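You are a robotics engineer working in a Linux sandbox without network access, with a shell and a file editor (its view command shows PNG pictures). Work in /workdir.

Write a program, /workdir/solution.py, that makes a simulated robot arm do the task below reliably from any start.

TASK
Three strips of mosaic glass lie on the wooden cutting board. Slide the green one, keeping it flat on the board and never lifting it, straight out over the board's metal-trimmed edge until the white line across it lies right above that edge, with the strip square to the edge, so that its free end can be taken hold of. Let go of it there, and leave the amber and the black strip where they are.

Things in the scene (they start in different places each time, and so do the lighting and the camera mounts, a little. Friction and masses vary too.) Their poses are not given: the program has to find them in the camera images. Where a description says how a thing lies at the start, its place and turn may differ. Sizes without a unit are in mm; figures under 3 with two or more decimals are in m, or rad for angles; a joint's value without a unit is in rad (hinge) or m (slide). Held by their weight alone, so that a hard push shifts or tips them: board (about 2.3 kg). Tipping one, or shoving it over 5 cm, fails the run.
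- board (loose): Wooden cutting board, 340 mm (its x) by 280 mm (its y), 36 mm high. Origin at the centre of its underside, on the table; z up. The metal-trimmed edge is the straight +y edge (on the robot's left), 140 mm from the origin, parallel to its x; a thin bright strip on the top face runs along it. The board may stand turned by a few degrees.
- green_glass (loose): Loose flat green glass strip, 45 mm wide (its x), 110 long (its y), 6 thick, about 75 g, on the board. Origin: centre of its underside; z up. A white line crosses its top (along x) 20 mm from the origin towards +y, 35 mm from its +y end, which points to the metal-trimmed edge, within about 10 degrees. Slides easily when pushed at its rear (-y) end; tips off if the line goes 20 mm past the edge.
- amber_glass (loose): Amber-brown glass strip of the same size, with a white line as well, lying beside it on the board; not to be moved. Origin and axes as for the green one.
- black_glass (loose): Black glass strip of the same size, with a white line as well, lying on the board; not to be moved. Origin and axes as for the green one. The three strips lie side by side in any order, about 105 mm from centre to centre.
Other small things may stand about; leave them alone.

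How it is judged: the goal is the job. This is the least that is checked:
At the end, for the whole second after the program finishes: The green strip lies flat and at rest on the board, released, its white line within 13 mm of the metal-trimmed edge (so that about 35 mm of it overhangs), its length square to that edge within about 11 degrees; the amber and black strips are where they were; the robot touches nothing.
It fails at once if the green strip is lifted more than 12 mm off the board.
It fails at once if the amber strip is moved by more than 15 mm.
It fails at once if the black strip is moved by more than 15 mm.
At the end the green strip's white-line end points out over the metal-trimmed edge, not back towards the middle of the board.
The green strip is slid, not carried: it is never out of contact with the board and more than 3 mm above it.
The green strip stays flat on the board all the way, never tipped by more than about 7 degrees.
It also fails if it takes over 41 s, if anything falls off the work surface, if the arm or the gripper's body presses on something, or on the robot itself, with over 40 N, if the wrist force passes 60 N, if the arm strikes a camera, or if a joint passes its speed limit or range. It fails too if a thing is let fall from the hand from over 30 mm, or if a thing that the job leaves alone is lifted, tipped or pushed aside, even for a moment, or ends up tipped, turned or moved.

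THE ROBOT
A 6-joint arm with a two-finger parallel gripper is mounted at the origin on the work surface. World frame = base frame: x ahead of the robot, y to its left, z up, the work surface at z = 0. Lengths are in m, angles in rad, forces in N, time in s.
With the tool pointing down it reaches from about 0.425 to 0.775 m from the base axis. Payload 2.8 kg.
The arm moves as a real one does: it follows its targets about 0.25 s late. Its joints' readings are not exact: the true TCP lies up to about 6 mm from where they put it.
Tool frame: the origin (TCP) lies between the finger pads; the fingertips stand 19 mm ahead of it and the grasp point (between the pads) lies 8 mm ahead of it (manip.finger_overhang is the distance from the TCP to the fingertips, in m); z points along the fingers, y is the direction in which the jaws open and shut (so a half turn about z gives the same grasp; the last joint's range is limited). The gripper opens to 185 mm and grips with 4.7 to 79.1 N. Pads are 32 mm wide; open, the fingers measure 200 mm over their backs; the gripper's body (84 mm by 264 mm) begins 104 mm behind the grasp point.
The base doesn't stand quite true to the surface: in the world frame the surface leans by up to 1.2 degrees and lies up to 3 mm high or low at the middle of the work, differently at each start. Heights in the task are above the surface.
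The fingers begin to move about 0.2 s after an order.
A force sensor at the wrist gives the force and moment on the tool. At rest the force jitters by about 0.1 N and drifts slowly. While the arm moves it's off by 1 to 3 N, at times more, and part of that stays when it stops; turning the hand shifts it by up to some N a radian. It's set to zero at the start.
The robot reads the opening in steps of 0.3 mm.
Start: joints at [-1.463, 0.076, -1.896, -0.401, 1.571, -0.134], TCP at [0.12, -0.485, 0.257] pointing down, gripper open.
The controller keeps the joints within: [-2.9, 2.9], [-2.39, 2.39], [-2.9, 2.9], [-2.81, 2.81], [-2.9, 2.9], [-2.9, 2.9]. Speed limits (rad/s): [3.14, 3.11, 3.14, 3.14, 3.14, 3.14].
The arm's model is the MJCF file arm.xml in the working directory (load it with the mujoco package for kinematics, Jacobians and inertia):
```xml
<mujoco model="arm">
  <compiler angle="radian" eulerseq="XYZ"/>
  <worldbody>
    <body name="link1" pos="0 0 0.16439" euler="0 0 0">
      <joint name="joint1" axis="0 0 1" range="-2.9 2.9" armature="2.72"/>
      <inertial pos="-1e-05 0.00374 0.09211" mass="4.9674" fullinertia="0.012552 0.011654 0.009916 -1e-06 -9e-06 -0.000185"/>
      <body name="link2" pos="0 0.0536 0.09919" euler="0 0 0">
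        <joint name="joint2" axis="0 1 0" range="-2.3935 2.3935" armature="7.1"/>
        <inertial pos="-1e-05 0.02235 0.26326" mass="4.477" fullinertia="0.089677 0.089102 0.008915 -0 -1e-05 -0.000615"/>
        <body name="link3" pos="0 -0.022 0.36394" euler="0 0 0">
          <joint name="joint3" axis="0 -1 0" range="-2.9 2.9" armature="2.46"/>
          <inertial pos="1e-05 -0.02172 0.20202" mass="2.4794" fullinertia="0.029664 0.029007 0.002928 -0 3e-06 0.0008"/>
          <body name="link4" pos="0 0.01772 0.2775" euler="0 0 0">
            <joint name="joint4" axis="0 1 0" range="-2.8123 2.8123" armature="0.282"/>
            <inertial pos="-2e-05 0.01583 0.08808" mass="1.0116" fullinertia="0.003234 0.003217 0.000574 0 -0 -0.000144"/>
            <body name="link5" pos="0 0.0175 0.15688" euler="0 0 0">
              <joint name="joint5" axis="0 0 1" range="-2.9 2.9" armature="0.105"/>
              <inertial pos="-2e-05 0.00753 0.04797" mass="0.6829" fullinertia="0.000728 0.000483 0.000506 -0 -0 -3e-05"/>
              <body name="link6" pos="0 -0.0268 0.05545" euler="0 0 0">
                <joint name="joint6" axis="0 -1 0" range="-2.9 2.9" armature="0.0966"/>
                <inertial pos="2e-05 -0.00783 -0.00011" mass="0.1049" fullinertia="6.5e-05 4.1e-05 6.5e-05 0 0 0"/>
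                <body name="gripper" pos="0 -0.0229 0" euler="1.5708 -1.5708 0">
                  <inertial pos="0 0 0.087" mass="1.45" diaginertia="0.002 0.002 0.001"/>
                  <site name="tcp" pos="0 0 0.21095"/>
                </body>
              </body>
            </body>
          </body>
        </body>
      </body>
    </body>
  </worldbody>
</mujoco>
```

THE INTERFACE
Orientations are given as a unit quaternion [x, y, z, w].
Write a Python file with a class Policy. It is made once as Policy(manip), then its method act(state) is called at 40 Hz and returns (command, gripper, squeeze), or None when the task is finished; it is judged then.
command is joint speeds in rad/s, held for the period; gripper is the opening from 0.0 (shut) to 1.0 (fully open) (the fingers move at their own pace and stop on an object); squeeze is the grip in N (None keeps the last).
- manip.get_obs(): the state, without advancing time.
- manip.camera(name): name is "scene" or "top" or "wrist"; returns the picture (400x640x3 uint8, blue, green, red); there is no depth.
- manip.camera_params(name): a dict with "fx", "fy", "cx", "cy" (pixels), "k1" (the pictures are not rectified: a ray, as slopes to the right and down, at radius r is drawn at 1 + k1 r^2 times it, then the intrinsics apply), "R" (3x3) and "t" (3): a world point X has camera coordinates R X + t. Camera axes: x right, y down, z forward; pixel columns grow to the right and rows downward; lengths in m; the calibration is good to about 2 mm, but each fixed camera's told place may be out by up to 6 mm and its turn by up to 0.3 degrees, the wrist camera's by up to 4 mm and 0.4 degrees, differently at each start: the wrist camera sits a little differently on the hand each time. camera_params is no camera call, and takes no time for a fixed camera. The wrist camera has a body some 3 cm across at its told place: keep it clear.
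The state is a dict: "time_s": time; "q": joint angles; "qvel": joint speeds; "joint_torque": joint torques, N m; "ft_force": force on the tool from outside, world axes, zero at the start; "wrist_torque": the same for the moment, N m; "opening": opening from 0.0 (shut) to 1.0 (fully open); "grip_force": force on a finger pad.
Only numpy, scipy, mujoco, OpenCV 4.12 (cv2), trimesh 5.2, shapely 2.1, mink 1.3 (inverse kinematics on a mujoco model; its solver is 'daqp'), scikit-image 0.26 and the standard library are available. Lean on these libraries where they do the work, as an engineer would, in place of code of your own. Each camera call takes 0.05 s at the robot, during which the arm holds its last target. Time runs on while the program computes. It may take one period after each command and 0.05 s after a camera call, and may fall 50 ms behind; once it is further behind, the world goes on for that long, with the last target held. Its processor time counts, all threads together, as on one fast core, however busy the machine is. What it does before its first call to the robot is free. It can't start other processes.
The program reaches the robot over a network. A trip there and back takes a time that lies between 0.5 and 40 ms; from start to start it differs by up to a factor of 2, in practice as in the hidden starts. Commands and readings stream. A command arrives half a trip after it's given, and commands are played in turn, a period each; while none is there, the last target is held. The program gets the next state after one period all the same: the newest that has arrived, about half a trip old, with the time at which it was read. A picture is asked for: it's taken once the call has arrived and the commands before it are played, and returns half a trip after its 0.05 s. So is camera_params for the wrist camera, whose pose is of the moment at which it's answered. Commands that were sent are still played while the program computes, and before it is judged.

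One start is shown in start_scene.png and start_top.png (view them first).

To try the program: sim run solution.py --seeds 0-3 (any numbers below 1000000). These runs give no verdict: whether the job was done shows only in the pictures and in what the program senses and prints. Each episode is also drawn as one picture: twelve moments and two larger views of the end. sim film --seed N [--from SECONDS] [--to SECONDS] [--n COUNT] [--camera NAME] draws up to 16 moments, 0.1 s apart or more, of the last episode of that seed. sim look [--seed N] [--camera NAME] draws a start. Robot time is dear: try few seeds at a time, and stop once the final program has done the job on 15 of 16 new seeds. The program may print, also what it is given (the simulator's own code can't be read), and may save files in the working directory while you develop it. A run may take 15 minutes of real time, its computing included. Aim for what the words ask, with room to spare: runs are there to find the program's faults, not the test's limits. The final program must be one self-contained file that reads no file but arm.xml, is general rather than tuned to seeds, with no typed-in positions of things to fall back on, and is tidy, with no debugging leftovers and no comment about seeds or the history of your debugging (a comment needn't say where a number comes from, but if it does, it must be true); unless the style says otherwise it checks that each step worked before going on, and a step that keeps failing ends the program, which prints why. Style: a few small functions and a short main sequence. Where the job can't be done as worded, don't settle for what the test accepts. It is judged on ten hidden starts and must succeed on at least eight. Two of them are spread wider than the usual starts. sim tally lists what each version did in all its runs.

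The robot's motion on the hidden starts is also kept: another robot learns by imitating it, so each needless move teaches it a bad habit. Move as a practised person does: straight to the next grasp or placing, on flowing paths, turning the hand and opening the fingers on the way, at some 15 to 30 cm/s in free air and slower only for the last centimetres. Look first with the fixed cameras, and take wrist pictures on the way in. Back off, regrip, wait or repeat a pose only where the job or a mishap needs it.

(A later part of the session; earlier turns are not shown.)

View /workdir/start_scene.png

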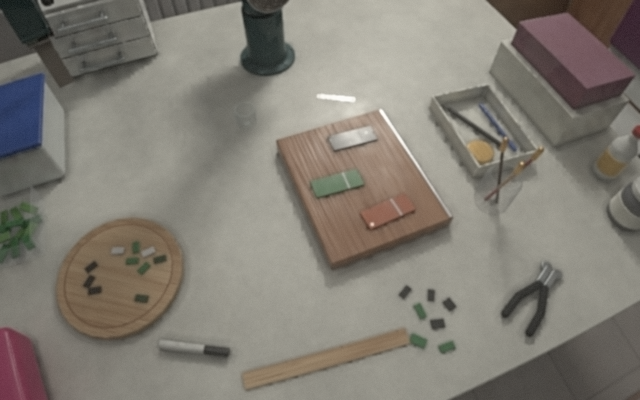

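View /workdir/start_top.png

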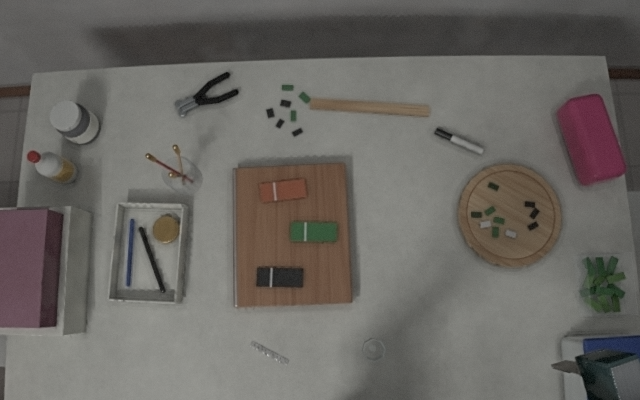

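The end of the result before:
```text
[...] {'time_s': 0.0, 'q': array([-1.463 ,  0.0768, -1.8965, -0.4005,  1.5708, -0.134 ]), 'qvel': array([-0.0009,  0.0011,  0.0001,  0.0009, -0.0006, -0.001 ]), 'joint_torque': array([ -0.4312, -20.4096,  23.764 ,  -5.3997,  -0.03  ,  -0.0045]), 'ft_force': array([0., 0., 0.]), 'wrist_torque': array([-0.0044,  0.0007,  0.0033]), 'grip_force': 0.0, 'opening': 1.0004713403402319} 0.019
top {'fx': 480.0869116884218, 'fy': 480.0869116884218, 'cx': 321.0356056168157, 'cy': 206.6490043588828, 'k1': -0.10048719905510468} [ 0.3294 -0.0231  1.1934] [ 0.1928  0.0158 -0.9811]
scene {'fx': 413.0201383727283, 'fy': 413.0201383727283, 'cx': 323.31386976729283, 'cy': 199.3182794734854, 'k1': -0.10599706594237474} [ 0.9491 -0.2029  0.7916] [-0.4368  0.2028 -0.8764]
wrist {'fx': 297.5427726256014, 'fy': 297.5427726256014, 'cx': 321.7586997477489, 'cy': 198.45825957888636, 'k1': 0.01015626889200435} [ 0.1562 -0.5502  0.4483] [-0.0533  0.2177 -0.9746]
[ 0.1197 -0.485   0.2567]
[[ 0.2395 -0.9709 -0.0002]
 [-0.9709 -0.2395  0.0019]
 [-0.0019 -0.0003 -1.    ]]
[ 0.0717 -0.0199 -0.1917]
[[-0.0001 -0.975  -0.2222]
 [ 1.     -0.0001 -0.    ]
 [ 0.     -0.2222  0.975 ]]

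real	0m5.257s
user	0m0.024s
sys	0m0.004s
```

```bash
cd /workdir; cat > v0.py <<'E'
import pickle,numpy as np,cv2
def proj(p,X):
    c=X@np.array(p['R']).T+np.array(p['t']);u=c[...,:2]/c[...,2:];u=u*(1+p['k1']*(u**2).sum(-1,keepdims=True))
    return (u*[p['fx'],p['fy']]+[p['cx'],p['cy']]).astype('f4')
xs,ys=np.meshgrid(np.arange(.35,.95,.00125),np.arange(-.3,.3,.00125))
G=np.dstack([xs,ys,0*xs+.039])
rows=[]
for c in('top','scene'):
  r=[]
  for i in range(8):
    o=pickle.load(open(f'd/s{i}.pkl','rb'));im,p=o[c]
    r.append(cv2.remap(im,proj(p,G),None,cv2.INTER_CUBIC))
  rows+= [np.hstack(r[:4]),np.hstack(r[4:])]
cv2.imwrite('m.png',np.vstack(rows))
E
python v0.py
```

View /workdir/m.png

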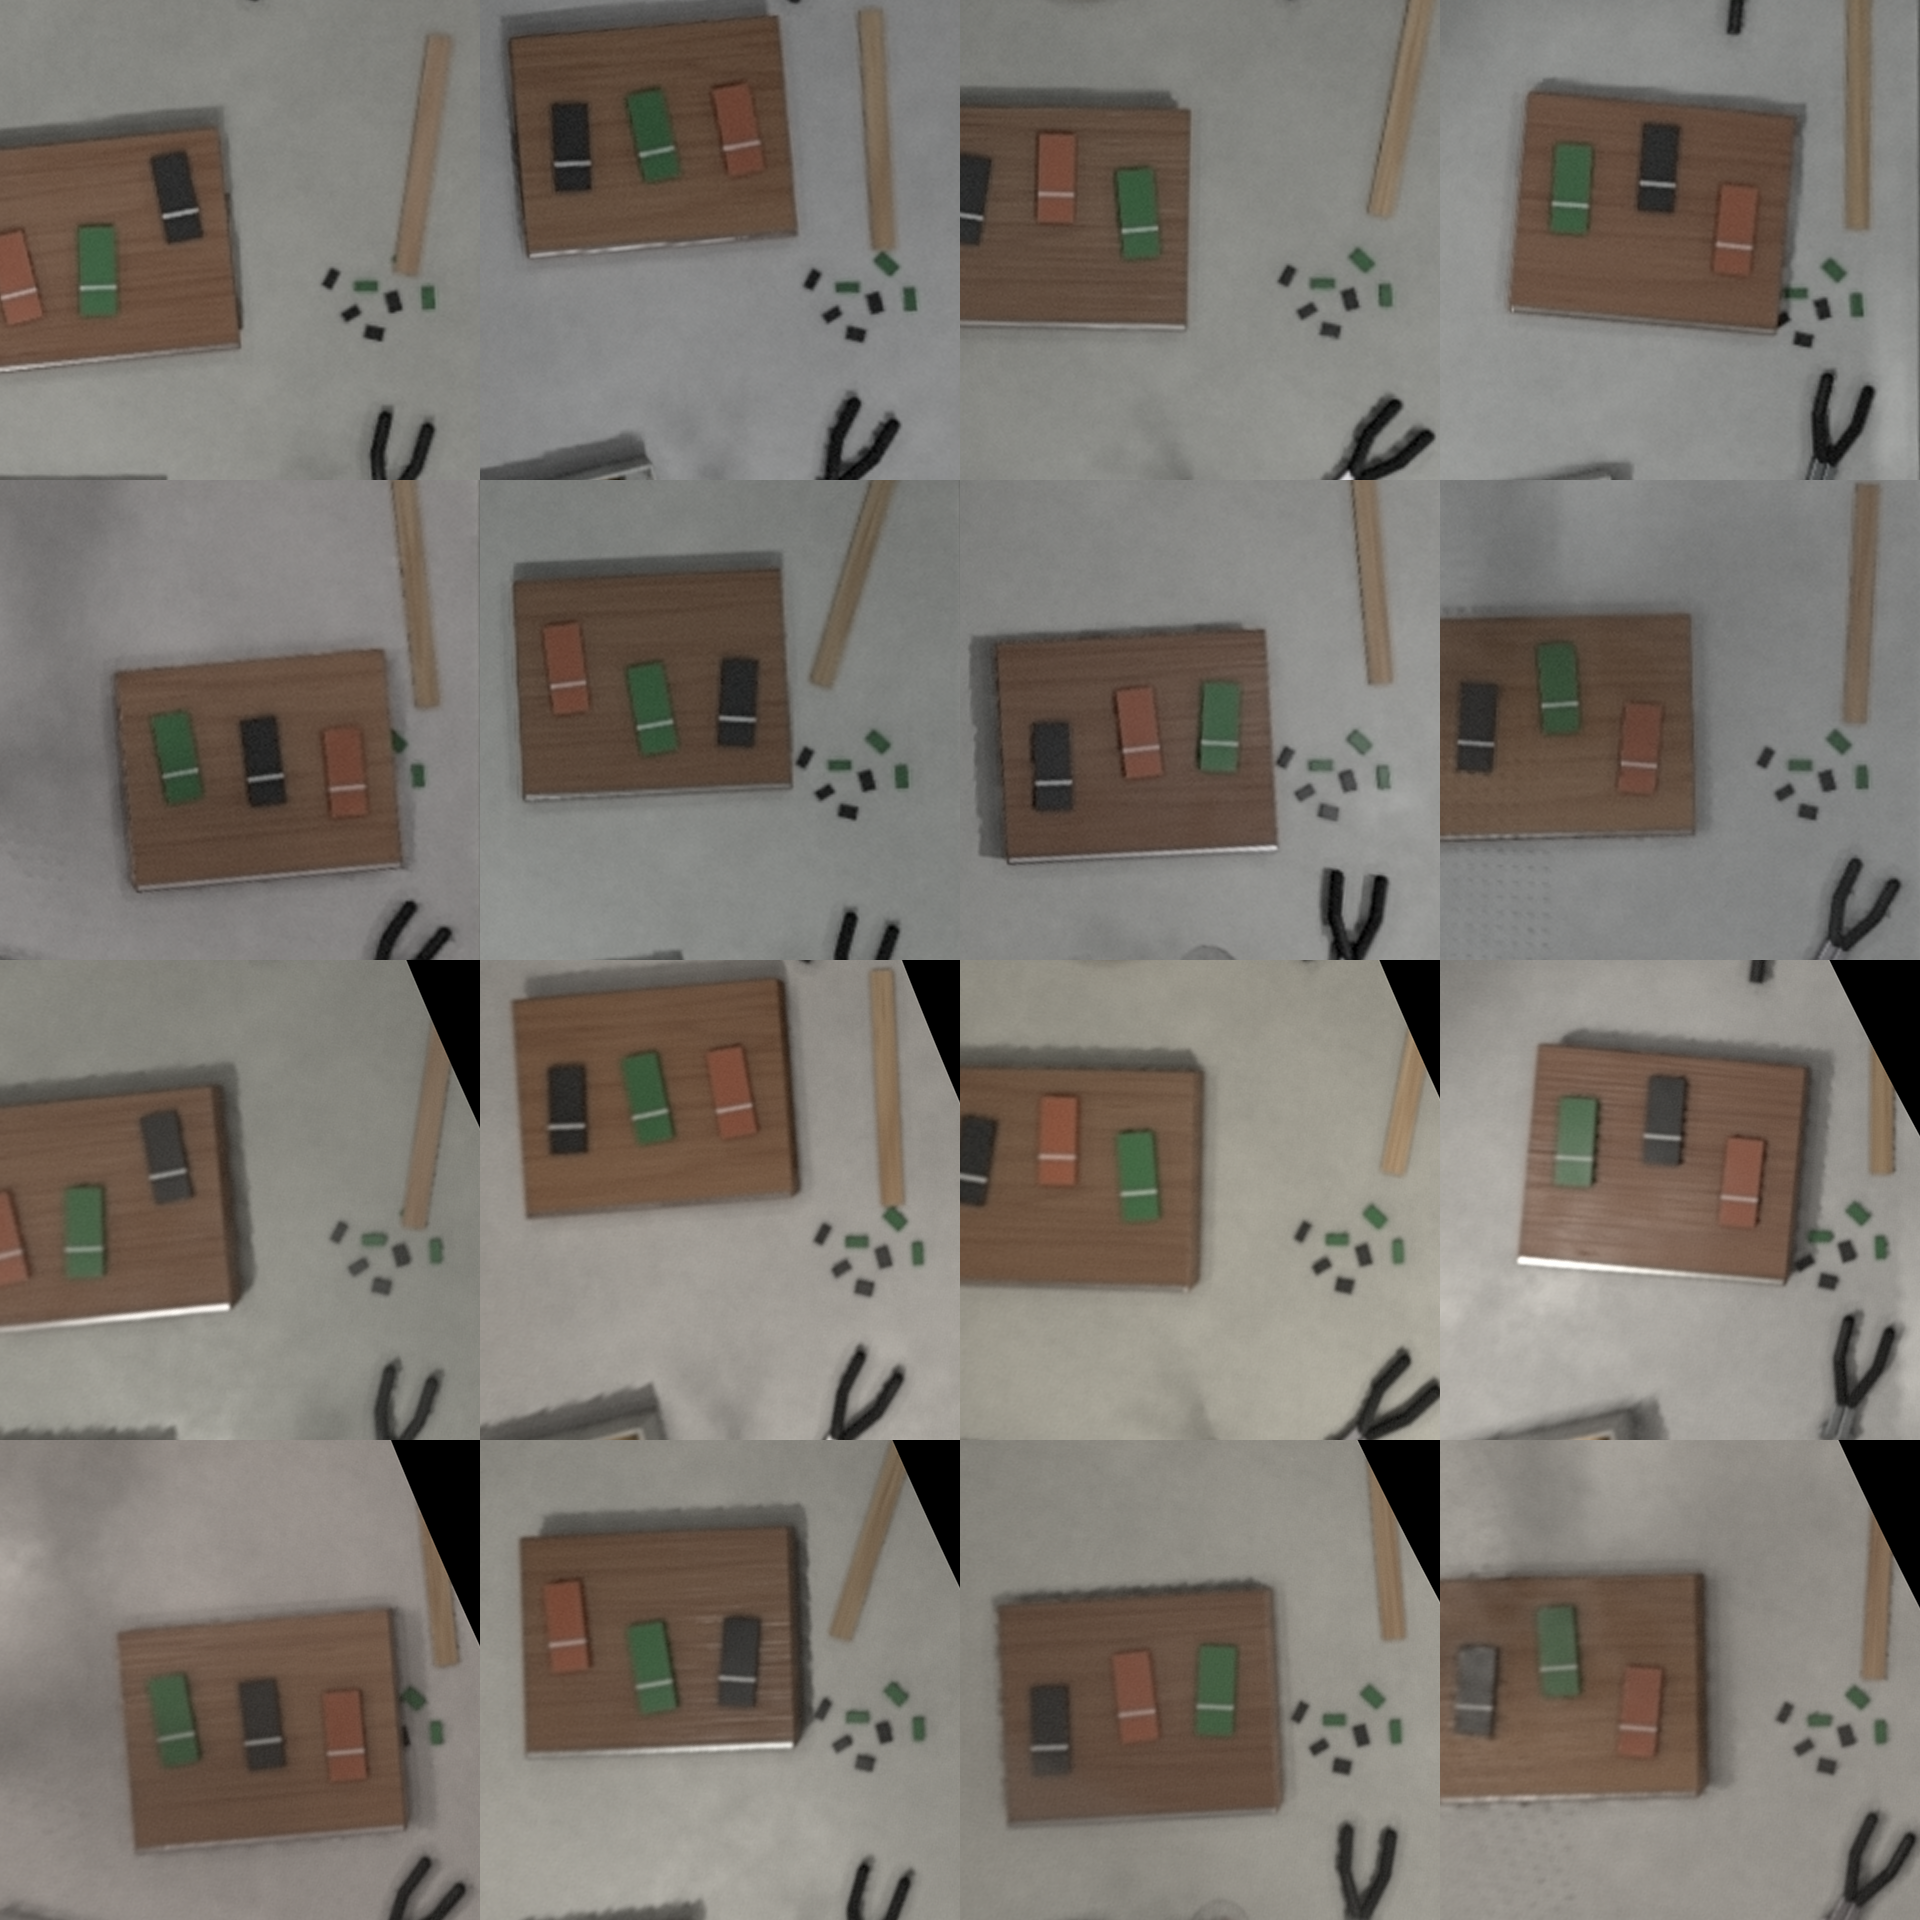

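```bash
cd /workdir; cat > probe1.py <<'E'
import numpy as np, pickle, cv2, mujoco, glob
from scipy.spatial.transform import Rotation as Rot
DT=.025
def proj(p,X):
    c=X@np.array(p['R']).T+np.array(p['t']);u=c[...,:2]/c[...,2:];u=u*(1+p['k1']*(u**2).sum(-1,keepdims=True))
    return (u*[p['fx'],p['fy']]+[p['cx'],p['cy']]).astype('f4')
class Policy:
    def __init__(s,m):
        s.m=m; s.M=mujoco.MjModel.from_xml_path('arm.xml'); s.D=mujoco.MjData(s.M); s.g=None; s.log=[]; s.pics=[]
    def fk(s,q):
        s.D.qpos[:]=q; mujoco.mj_kinematics(s.M,s.D); mujoco.mj_comPos(s.M,s.D)
        return s.D.site_xpos[0].copy(), s.D.site_xmat[0].reshape(3,3).copy()
    def step(s,p):
        q=s.q.copy(); c,n=np.cos(p[3]),np.sin(p[3]); R=np.array([[c,n,0],[n,-c,0],[0,0,-1]])
        for _ in range(3):
            x,T=s.fk(q); J=np.zeros((6,6)); mujoco.mj_jacSite(s.M,s.D,J[:3],J[3:],0)
            q+=np.linalg.solve(J,np.r_[p[:3]-x,Rot.from_matrix(R@T.T).as_rotvec()])
        v=(q-s.q)/DT; s.q=q; s.p=np.array(p)
        st=s.st; s.log.append(np.r_[st['time_s'],p,s.fk(st['q'])[0],st['ft_force'],st['opening'],st['wrist_torque']])
        return v,.12,10
    def go(s,g,T):
        a=s.p.copy(); n=int(T/DT)
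        for i in range(1,n+1):
            u=i/n; yield s.step(a+(g-a)*u*u*(3-2*u))
    def pic(s):
        b=s.st; im=s.m.camera('wrist'); o=s.m.get_obs(); s.pics.append((im,s.m.camera_params('wrist'),b,o))
    def touch(s):
        f0=s.st['ft_force'][2]
        for i in range(200):
            if s.st['ft_force'][2]-f0>3: break
            yield s.step(s.p-[0,0,.008*DT,0])
        yield from s.go(s.p,.8)
        yield from s.go(s.p+[0,0,.005,0],1.5)
        yield from s.go(s.p,.4)
    def main(s):
        s.top=[(s.m.camera(c),s.m.camera_params(c)) for c in('top','scene')]
        xs,ys=np.meshgrid(np.arange(.35,.85,.002),np.arange(-.3,.3,.002))
        I=cv2.remap(s.top[0][0],proj(s.top[0][1],np.dstack([xs,ys,0*xs+.042])),None,1).astype(int)
        k=cv2.morphologyEx((I[...,1]-np.maximum(I[...,0],I[...,2])>12).astype('u1'),cv2.MORPH_CLOSE,np.ones((5,5)))
        C=max(cv2.findContours(k,0,1)[0],key=cv2.contourArea); (u,v),_,_=cv2.minAreaRect(C)
        c=np.array([.35+u*.002,-.3+v*.002]); print(c)
        s.q=s.st['q'].copy(); x,T=s.fk(s.q); s.p=np.r_[x,np.arctan2(T[1,0],T[0,0])]
        yield from s.go(np.r_[c[0],c[1]-.085,.14,np.pi/2],3)
        s.pic()
        yield from s.go(s.p,.6); s.pic()
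        yield from s.go(np.r_[s.p[:2],.068,np.pi/2],.8)
        yield from s.go(s.p,.5); s.pic()
        yield from s.touch(); s.pic()
        for i in range(2):
            yield from s.go(s.p+[0,.05,0,0],1.); s.pic()
        yield from s.go(s.p,.6); s.pic()
        yield from s.touch(); s.pic()
        pickle.dump((np.array(s.log),s.pics,s.top),open('/workdir/d/p_%.3f.pkl'%c[0],'wb'))
    def act(s,st):
        s.st=st
        if s.g is None: s.g=s.main()
        return next(s.g,None)
E
sim run probe1.py --seeds 0-1; ls d pics; python -c "import matplotlib"
```

```text
seed 0: ran (16.61 s)
  peaks (forces smoothed over 0.04 s; joint_speed as a share of its limit): {'wrist_N': 26.99, 'joint_speed': 0.25}
  printed:
    [0.471 0.038]
seed 1: ran (17.14 s)
  peaks (forces smoothed over 0.04 s; joint_speed as a share of its limit): {'wrist_N': 23.97, 'joint_speed': 0.27}
  printed:
    [ 0.51319765 -0.06436568]
seed 0 drawn, picture: /workdir/pics/film_10_0.png
seed 1 drawn, picture: /workdir/pics/film_10_1.png
2 run
d:
p_0.471.pkl
p_0.513.pkl
s0.pkl
s1.pkl
s2.pkl
s3.pkl
s4.pkl
s5.pkl
s6.pkl
s7.pkl

pics:
film_10_0.png
film_10_1.png
look_1.png
look_2.png
look_3.png
look_4.png
look_5.png
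look_6.png
look_7.png
look_8.png
Traceback (most recent call last):
  File "<string>", line 1, in <module>
    import matplotlib
ModuleNotFoundError: No module named 'matplotlib'
```

```bash
cd /workdir; python -c "
import pickle,numpy as np,cv2
np.set_printoptions(precision=2,suppress=True,linewidth=170,threshold=99999)
L,P,_=pickle.load(open('d/p_0.471.pkl','rb'))
L[:,1:4]*=1000;L[:,5:8]*=1000
print(L[::4,:12])
print([(b['time_s'],o['time_s']) for _,_,b,o in P])
L,P2,_=pickle.load(open('d/p_0.513.pkl','rb'))
cv2.imwrite('m.png',np.vstack([np.hstack([p[i][0] for i in ii]) for p in (P,P2) for ii in ((0,1,3),(4,5,6))]))
"
```

View /workdir/m.png

View /workdir/pics/film_10_0.png

```text
[[   0.    119.76 -484.92  256.71   -1.33  119.69 -485.01  256.73    0.      0.      0.      1.  ]
 [   0.2   121.47 -482.79  256.14   -1.31  119.69 -484.99  256.7    -0.17   -0.06   -0.2     1.  ]
 [   0.3   125.32 -477.99  254.86   -1.28  119.71 -485.02  257.11   -0.13   -0.38    0.08    1.  ]
 [   0.4   131.17 -470.7   252.92   -1.23  120.56 -484.02  257.47   -0.81   -0.43    0.64    0.94]
 [   0.5   138.85 -461.13  250.37   -1.17  123.62 -480.07  256.24   -0.53   -0.35    0.23    0.84]
 [   0.6   148.2  -449.46  247.26   -1.09  128.74 -473.91  254.47   -1.04   -0.47   -0.04    0.74]
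 [   0.7   159.08 -435.9   243.64   -1.    135.51 -465.8   252.34   -1.39   -0.39    0.05    0.64]
 [   0.8   171.33 -420.63  239.57   -0.9   143.87 -455.73  249.73   -1.27   -0.05   -0.45    0.53]
 [   0.9   184.78 -403.86  235.1    -0.79  153.8  -443.66  246.54   -1.44   -0.82   -0.26    0.43]
 [   1.    199.29 -385.77  230.28   -0.67  165.2  -429.81  242.88   -0.88   -0.06   -0.72    0.33]
 [   1.1   214.7  -366.56  225.16   -0.54  177.92 -414.31  238.75   -1.13   -0.29   -0.3     0.23]
 [   1.2   230.85 -346.42  219.8    -0.41  191.81 -397.4   234.26   -0.44    0.63   -0.48    0.14]
 [   1.3   247.58 -325.56  214.24   -0.27  206.71 -379.23  229.41   -2.87   -0.58   -0.32    0.12]
 [   1.4   264.75 -304.16  208.53   -0.13  222.42 -360.02  224.27   -1.75    1.04   -0.58    0.12]
 [   1.5   282.18 -282.42  202.74    0.01  238.82 -339.95  218.87   -1.53    0.48   -0.1     0.12]
 [   1.6   299.74 -260.53  196.91    0.16  255.69 -319.22  213.29   -1.99    0.26    0.33    0.12]
 [   1.7   317.25 -238.69  191.09    0.3   272.92 -298.    207.57   -2.2    -0.91   -0.19    0.12]
 [   1.8   334.57 -217.1   185.33    0.44  290.34 -276.59  202.73   -3.15   -0.55   -0.4     0.12]
 [   1.9   351.54 -195.94  179.69    0.58  307.97 -255.25  198.2    -1.78   -1.78    0.16    0.12]
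 [   2.    368.   -175.42  174.22    0.72  325.27 -233.76  192.56   -2.27   -1.91    0.19    0.12]
 [   2.1   383.8  -155.72  168.97    0.85  342.24 -212.5   186.85   -2.63   -1.91    0.82    0.12]
 [   2.2   398.78 -137.05  164.      0.97  358.8  -191.74  181.34   -3.63   -2.6     0.07    0.12]
 [   2.3   412.78 -119.59  159.35    1.09  374.11 -171.21  175.35   -2.04   -1.41    1.      0.12]
 [   2.4   425.65 -103.54  155.07    1.2   387.21 -150.72  168.1    -2.27   -2.54   -1.44    0.12]
 [   2.5   437.23  -89.1   151.22    1.29  401.09 -132.47  163.     -2.51   -2.84   -0.54    0.12]
 [   2.6   447.37  -76.46  147.85    1.38  414.48 -115.73  158.74   -2.19   -3.81   -0.27    0.12]
 [   2.7   455.9   -65.82  145.02    1.45  426.57 -100.33  154.71   -1.72   -2.24   -1.02    0.12]
 [   2.8   462.69  -57.37  142.76    1.5   437.31  -86.59  151.07   -0.67   -3.17   -1.24    0.12]
 [   2.9   467.55  -51.3   141.15    1.54  446.6   -74.69  147.93   -0.86   -3.76    0.18    0.12]
 [   3.    470.35  -47.81  140.22    1.57  454.24  -64.83  145.28   -1.71   -4.48    0.16    0.12]
 [   3.1   471.    -47.    140.      1.57  460.25  -57.24  143.3    -0.78   -2.43    0.05    0.12]
 [   3.26  471.    -47.    140.      1.57  467.29  -50.65  141.76   -0.71   -3.2     0.04    0.12]
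 [   3.36  471.    -47.    140.      1.57  469.32  -48.91  141.2    -1.32   -3.91   -0.32    0.12]
 [   3.46  471.    -47.    140.      1.57  470.37  -48.09  140.97   -1.44   -3.42    0.08    0.12]
 [   3.56  471.    -47.    140.      1.57  470.92  -47.69  140.84   -1.41   -3.67   -0.12    0.12]
 [   3.66  471.    -47.    140.      1.57  471.23  -47.48  140.79   -1.45   -3.69   -0.33    0.12]
 [   3.81  471.    -47.    139.19    1.57  471.43  -47.28  140.72   -1.48   -3.66   -0.44    0.12]
 [   3.91  471.    -47.    133.36    1.57  471.6   -47.24  140.7    -1.32   -3.48   -0.36    0.12]
 [   4.01  471.    -47.    123.3     1.57  473.01  -47.52  140.47   -1.59   -3.1     0.05    0.12]
 [   4.11  471.    -47.    110.71    1.57  475.31  -48.06  138.     -0.49   -3.79    1.33    0.12]
 [   4.21  471.    -47.     97.29    1.57  474.66  -47.89  129.54   -0.74   -3.75    0.49    0.12]
 [   4.31  471.    -47.     84.7     1.57  474.49  -47.85  118.87   -1.14   -3.54   -0.27    0.12]
 [   4.41  471.    -47.     74.64    1.57  474.5   -47.84  106.89   -1.73   -2.88    0.15    0.12]
 [   4.51  471.    -47.     68.81    1.57  474.25  -47.78   94.73   -0.95   -3.65   -0.54    0.12]
 [   4.61  471.    -47.     68.      1.57  473.81  -47.68   84.04   -1.16   -3.33   -0.41    0.12]
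 [   4.71  471.    -47.     68.      1.57  473.29  -47.55   76.45   -1.29   -3.97   -0.26    0.12]
 [   4.81  471.    -47.     68.      1.57  472.78  -47.43   72.5    -1.45   -3.91   -0.51    0.12]
 [   4.91  471.    -47.     68.      1.57  472.52  -47.38   70.86   -0.94   -3.67   -0.29    0.12]
 [   5.01  471.    -47.     68.      1.57  472.35  -47.31   70.08   -1.16   -3.71   -0.23    0.12]
 [   5.17  471.    -47.     67.6     1.57  472.08  -47.26   69.36   -1.52   -4.08   -0.16    0.12]
 [   5.27  471.    -47.     66.8     1.57  471.95  -47.23   69.05   -1.13   -3.89    0.1     0.12]
 [   5.37  471.    -47.     66.      1.57  471.89  -47.22   68.59   -1.17   -3.61    0.12    0.12]
 [   5.47  471.    -47.     65.2     1.57  471.8   -47.19   67.89   -1.37   -3.64    0.07    0.12]
 [   5.57  471.    -47.     64.4     1.57  471.7   -47.16   67.07   -1.34   -3.86    0.08    0.12]
 [   5.67  471.    -47.     63.6     1.57  471.66  -47.15   66.26   -1.06   -3.64    0.23    0.12]
 [   5.77  471.    -47.     62.8     1.57  471.67  -47.16   65.5    -1.07   -3.73   -0.08    0.12]
 [   5.87  471.    -47.     62.      1.57  471.67  -47.16   64.71   -1.09   -3.66    0.08    0.12]
 [   5.97  471.    -47.     61.2     1.57  471.65  -47.16   63.9    -0.94   -3.81    0.3     0.12]
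 [   6.07  471.    -47.     60.4     1.57  471.67  -47.16   63.11   -1.17   -3.35    0.14    0.12]
 [   6.17  471.    -47.     59.6     1.57  471.66  -47.15   62.31   -1.41   -3.5     0.07    0.12]
 [   6.27  471.    -47.     58.8     1.57  471.67  -47.16   61.51   -1.31   -3.85   -0.16    0.12]
 [   6.37  471.    -47.     58.      1.57  471.66  -47.16   60.71   -1.23   -3.62   -0.07    0.12]
 [   6.47  471.    -47.     57.2     1.57  471.68  -47.14   59.93   -1.39   -3.6     0.12    0.12]
 [   6.57  471.    -47.     56.4     1.57  471.68  -47.15   59.11   -1.43   -3.85   -0.15    0.12]
 [   6.67  471.    -47.     55.6     1.57  471.65  -47.18   58.3    -1.03   -3.61   -0.03    0.12]
 [   6.77  471.    -47.     55.4     1.57  471.93  -47.19   58.    -10.38   -1.62   15.6     0.12]
 [   6.87  471.    -47.     55.4     1.57  472.4   -47.29   57.97  -11.37   -0.86   20.34    0.12]
 [   6.97  471.    -47.     55.4     1.57  472.76  -47.37   57.96  -12.05   -0.77   22.65    0.12]
 [   7.07  471.    -47.     55.4     1.57  472.93  -47.43   57.94  -12.23   -0.69   23.67    0.12]
 [   7.17  471.    -47.     55.4     1.57  473.06  -47.48   57.96  -12.33   -0.68   24.19    0.12]
 [   7.27  471.    -47.     55.4     1.57  473.09  -47.47   57.96  -12.57   -0.65   24.19    0.12]
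 [   7.37  471.    -47.     55.4     1.57  473.12  -47.49   57.96  -12.4    -0.6    24.29    0.12]
 [   7.47  471.    -47.     55.4     1.57  473.13  -47.48   57.96  -12.35   -0.85   24.41    0.12]
 [   7.57  471.    -47.     55.44    1.57  473.14  -47.48   57.96  -12.31   -0.75   24.47    0.12]
 [   7.67  471.    -47.     55.59    1.57  473.13  -47.48   57.96  -12.31   -0.67   24.21    0.12]
 [   7.77  471.    -47.     55.84    1.57  473.13  -47.49   57.96  -12.27   -0.76   24.42    0.12]
 [   7.87  471.    -47.     56.18    1.57  473.14  -47.46   57.95  -12.36   -0.75   24.4     0.12]
 [   7.97  471.    -47.     56.59    1.57  473.15  -47.5    57.97  -12.37   -0.74   24.36    0.12]
 [   8.07  471.    -47.     57.04    1.57  473.13  -47.48   57.96  -12.37   -0.71   24.44    0.12]
 [   8.17  471.    -47.     57.53    1.57  473.15  -47.48   57.97  -12.37   -0.69   24.43    0.12]
 [   8.27  471.    -47.     58.02    1.57  473.14  -47.49   57.96  -12.36   -0.55   24.45    0.12]
 [   8.37  471.    -47.     58.52    1.57  473.06  -47.46   58.04   -0.25   -3.42   11.14    0.12]
 [   8.47  471.    -47.     58.99    1.57  472.81  -47.44   58.08    3.47   -4.8     6.09    0.12]
 [   8.57  471.    -47.     59.42    1.57  472.36  -47.32   58.09    2.79   -4.5     4.15    0.12]
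 [   8.67  471.    -47.     59.8     1.57  471.57  -47.12   58.1     2.     -4.77    3.38    0.12]
 [   8.77  471.    -47.     60.1     1.57  470.61  -46.9    58.18   -0.02   -3.79    0.7     0.12]
 [   8.87  471.    -47.     60.3     1.57  470.11  -46.77   58.48   -1.3    -3.51   -0.31    0.12]
 [   8.97  471.    -47.     60.4     1.57  470.08  -46.75   59.08   -1.42   -3.87    0.17    0.12]
 [   9.07  471.    -47.     60.4     1.57  470.06  -46.77   59.53   -1.43   -3.87   -0.13    0.12]
 [   9.17  471.    -47.     60.4     1.57  470.44  -46.84   60.02   -1.23   -3.71   -0.08    0.12]
 [   9.27  471.    -47.     60.4     1.57  471.06  -47.01   60.52   -0.99   -3.65    0.18    0.12]
 [   9.37  471.    -47.     60.4     1.57  471.33  -47.08   60.75   -1.02   -3.65   -0.05    0.12]
 [   9.52  471.    -46.2    60.4     1.57  471.5   -47.1    60.88   -1.27   -3.71   -0.13    0.12]
 [   9.62  471.    -42.94   60.4     1.57  471.56  -47.08   60.92   -1.02   -3.84    0.03    0.12]
 [   9.72  471.    -37.74   60.4     1.57  471.68  -46.13   61.     -1.49   -4.12   -0.29    0.12]
 [   9.82  471.    -31.18   60.4     1.57  471.96  -43.75   61.12   -1.01   -3.94   -0.23    0.12]
 [   9.92  471.    -23.87   60.4     1.57  472.39  -39.76   61.31   -1.32   -3.69   -0.19    0.12]
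 [  10.02  471.    -16.42   60.4     1.57  472.93  -34.34   61.56   -1.69   -3.4    -0.65    0.12]
 [  10.12  471.     -9.41   60.4     1.57  473.23  -27.92   61.67   -0.36   -3.78   -0.29    0.12]
 [  10.22  471.     -3.45   60.4     1.57  472.57  -20.88   61.3    -1.82   -3.67    0.03    0.12]
 [  10.32  471.      0.85   60.4     1.57  472.12  -14.02   61.09   -1.34   -4.2     0.08    0.12]
 [  10.42  471.      2.91   60.4     1.57  471.97   -7.93   61.06   -1.29   -3.42    0.43    0.12]
 [  10.57  471.      3.8    60.4     1.57  471.8    -1.16   61.02   -1.35   -3.74    0.38    0.12]
 [  10.68  471.      7.06   60.4     1.57  471.72    1.04   60.99   -1.06   -3.98    0.56    0.12]
 [  10.78  471.     12.26   60.4     1.57  471.74    2.94   61.02   -1.54   -4.23    0.38    0.12]
 [  10.88  471.     18.82   60.4     1.57  471.71    5.81   61.01   -1.38   -4.27    0.18    0.12]
 [  10.97  471.     26.13   60.4     1.57  471.63   10.13   61.01   -1.05   -4.42    0.13    0.12]
 [  11.07  471.     33.58   60.4     1.57  471.47   15.79   61.01   -1.38   -3.95   -0.46    0.12]
 [  11.18  471.     40.59   60.4     1.57  471.21   22.37   61.02   -1.96   -3.77   -0.22    0.12]
 [  11.28  471.     46.55   60.4     1.57  470.82   29.35   61.01   -1.79   -3.82    0.33    0.12]
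 [  11.38  471.     50.85   60.4     1.57  470.54   36.16   61.1    -1.57   -4.15   -0.33    0.12]
 [  11.47  471.     52.91   60.4     1.57  471.38   42.17   61.81   -1.08   -3.69   -1.18    0.12]
 [  11.62  471.     53.     60.4     1.57  472.07   48.66   62.34   -1.42   -3.68    0.42    0.12]
 [  11.72  471.     53.     60.4     1.57  472.03   50.84   61.99   -1.02   -3.89    0.44    0.12]
 [  11.82  471.     53.     60.4     1.57  471.84   51.91   61.51   -1.19   -3.82    0.21    0.12]
 [  11.93  471.     53.     60.4     1.57  471.78   52.37   61.27   -1.03   -3.95    0.13    0.12]
 [  12.03  471.     53.     60.4     1.57  471.73   52.63   61.14   -1.08   -4.01   -0.14    0.12]
 [  12.12  471.     53.     60.4     1.57  471.72   52.77   61.08   -0.89   -3.98    0.07    0.12]
 [  12.28  471.     53.     59.6     1.57  471.71   52.89   61.04   -0.97   -3.86   -0.03    0.12]
 [  12.38  471.     53.     58.8     1.57  471.57   52.94   60.75   -1.15   -3.55    0.14    0.12]
 [  12.48  471.     53.     58.      1.57  471.25   52.97   59.98   -1.01   -3.56    0.3     0.12]
 [  12.58  471.     53.     57.6     1.57  471.09   52.97   59.2    -7.86   -3.78    8.66    0.12]
 [  12.68  471.     53.     57.6     1.57  471.63   53.     59.12   -9.76   -3.77   13.05    0.12]
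 [  12.78  471.     53.     57.6     1.57  472.04   52.99   59.1   -10.59   -3.42   15.93    0.12]
 [  12.88  471.     53.     57.6     1.57  472.27   52.98   59.09  -10.76   -3.39   17.02    0.12]
 [  12.98  471.     53.     57.6     1.57  472.34   52.97   59.07  -10.96   -3.49   17.56    0.12]
 [  13.08  471.     53.     57.6     1.57  472.41   52.96   59.09  -10.9    -3.47   17.83    0.12]
 [  13.18  471.     53.     57.6     1.57  472.46   52.99   59.1   -11.01   -3.11   17.94    0.12]
 [  13.28  471.     53.     57.6     1.57  472.44   52.98   59.07  -11.2    -3.31   18.07    0.12]
 [  13.38  471.     53.     57.62    1.57  472.46   52.98   59.1   -11.14   -3.15   17.89    0.12]
 [  13.48  471.     53.     57.74    1.57  472.42   52.99   59.06  -11.26   -3.09   17.93    0.12]
 [  13.58  471.     53.     57.97    1.57  472.46   52.97   59.09  -11.2    -3.1    18.03    0.12]
 [  13.68  471.     53.     58.29    1.57  472.45   52.99   59.09  -11.11   -3.06   18.01    0.12]
 [  13.78  471.     53.     58.68    1.57  472.46   52.98   59.09  -11.21   -3.03   18.01    0.12]
 [  13.88  471.     53.     59.12    1.57  472.45   52.97   59.09  -11.11   -3.22   17.81    0.12]
 [  13.98  471.     53.     59.6     1.57  472.46   52.97   59.1   -11.18   -3.2    18.04    0.12]
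 [  14.08  471.     53.     60.1     1.57  472.46   52.98   59.1   -11.23   -3.22   18.03    0.12]
 [  14.18  471.     53.     60.6     1.57  472.4    52.99   59.14   -2.8    -3.04    9.68    0.12]
 [  14.28  471.     53.     61.08    1.57  472.29   52.96   59.22    1.4    -3.68    2.76    0.12]
 [  14.38  471.     53.     61.52    1.57  471.66   52.96   59.31   -0.49   -3.94    0.64    0.12]
 [  14.48  471.     53.     61.91    1.57  471.25   52.99   59.93   -1.23   -3.64    0.03    0.12]
 [  14.58  471.     53.     62.23    1.57  471.34   52.98   60.95   -1.08   -3.57   -0.34    0.12]
 [  14.68  471.     53.     62.46    1.57  471.33   52.98   61.69   -1.26   -3.53   -0.2     0.12]
 [  14.78  471.     53.     62.58    1.57  471.28   52.98   62.19   -1.24   -3.57   -0.06    0.12]
 [  14.88  471.     53.     62.6     1.57  471.19   52.99   62.49   -1.29   -3.78   -0.3     0.12]
 [  14.98  471.     53.     62.6     1.57  471.38   52.98   62.81   -1.39   -3.54   -0.28    0.12]
 [  15.08  471.     53.     62.6     1.57  471.69   52.98   63.12   -1.36   -3.44   -0.02    0.12]
 [  15.18  471.     53.     62.6     1.57  471.67   52.97   63.14   -1.39   -3.54   -0.05    0.12]]
[(3.1, 3.1583), (3.7333, 3.7833), (5.0833, 5.1417), (9.4167, 9.4667), (10.4667, 10.525), (11.525, 11.575), (12.15, 12.2083), (15.2583, 15.3083)]
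```

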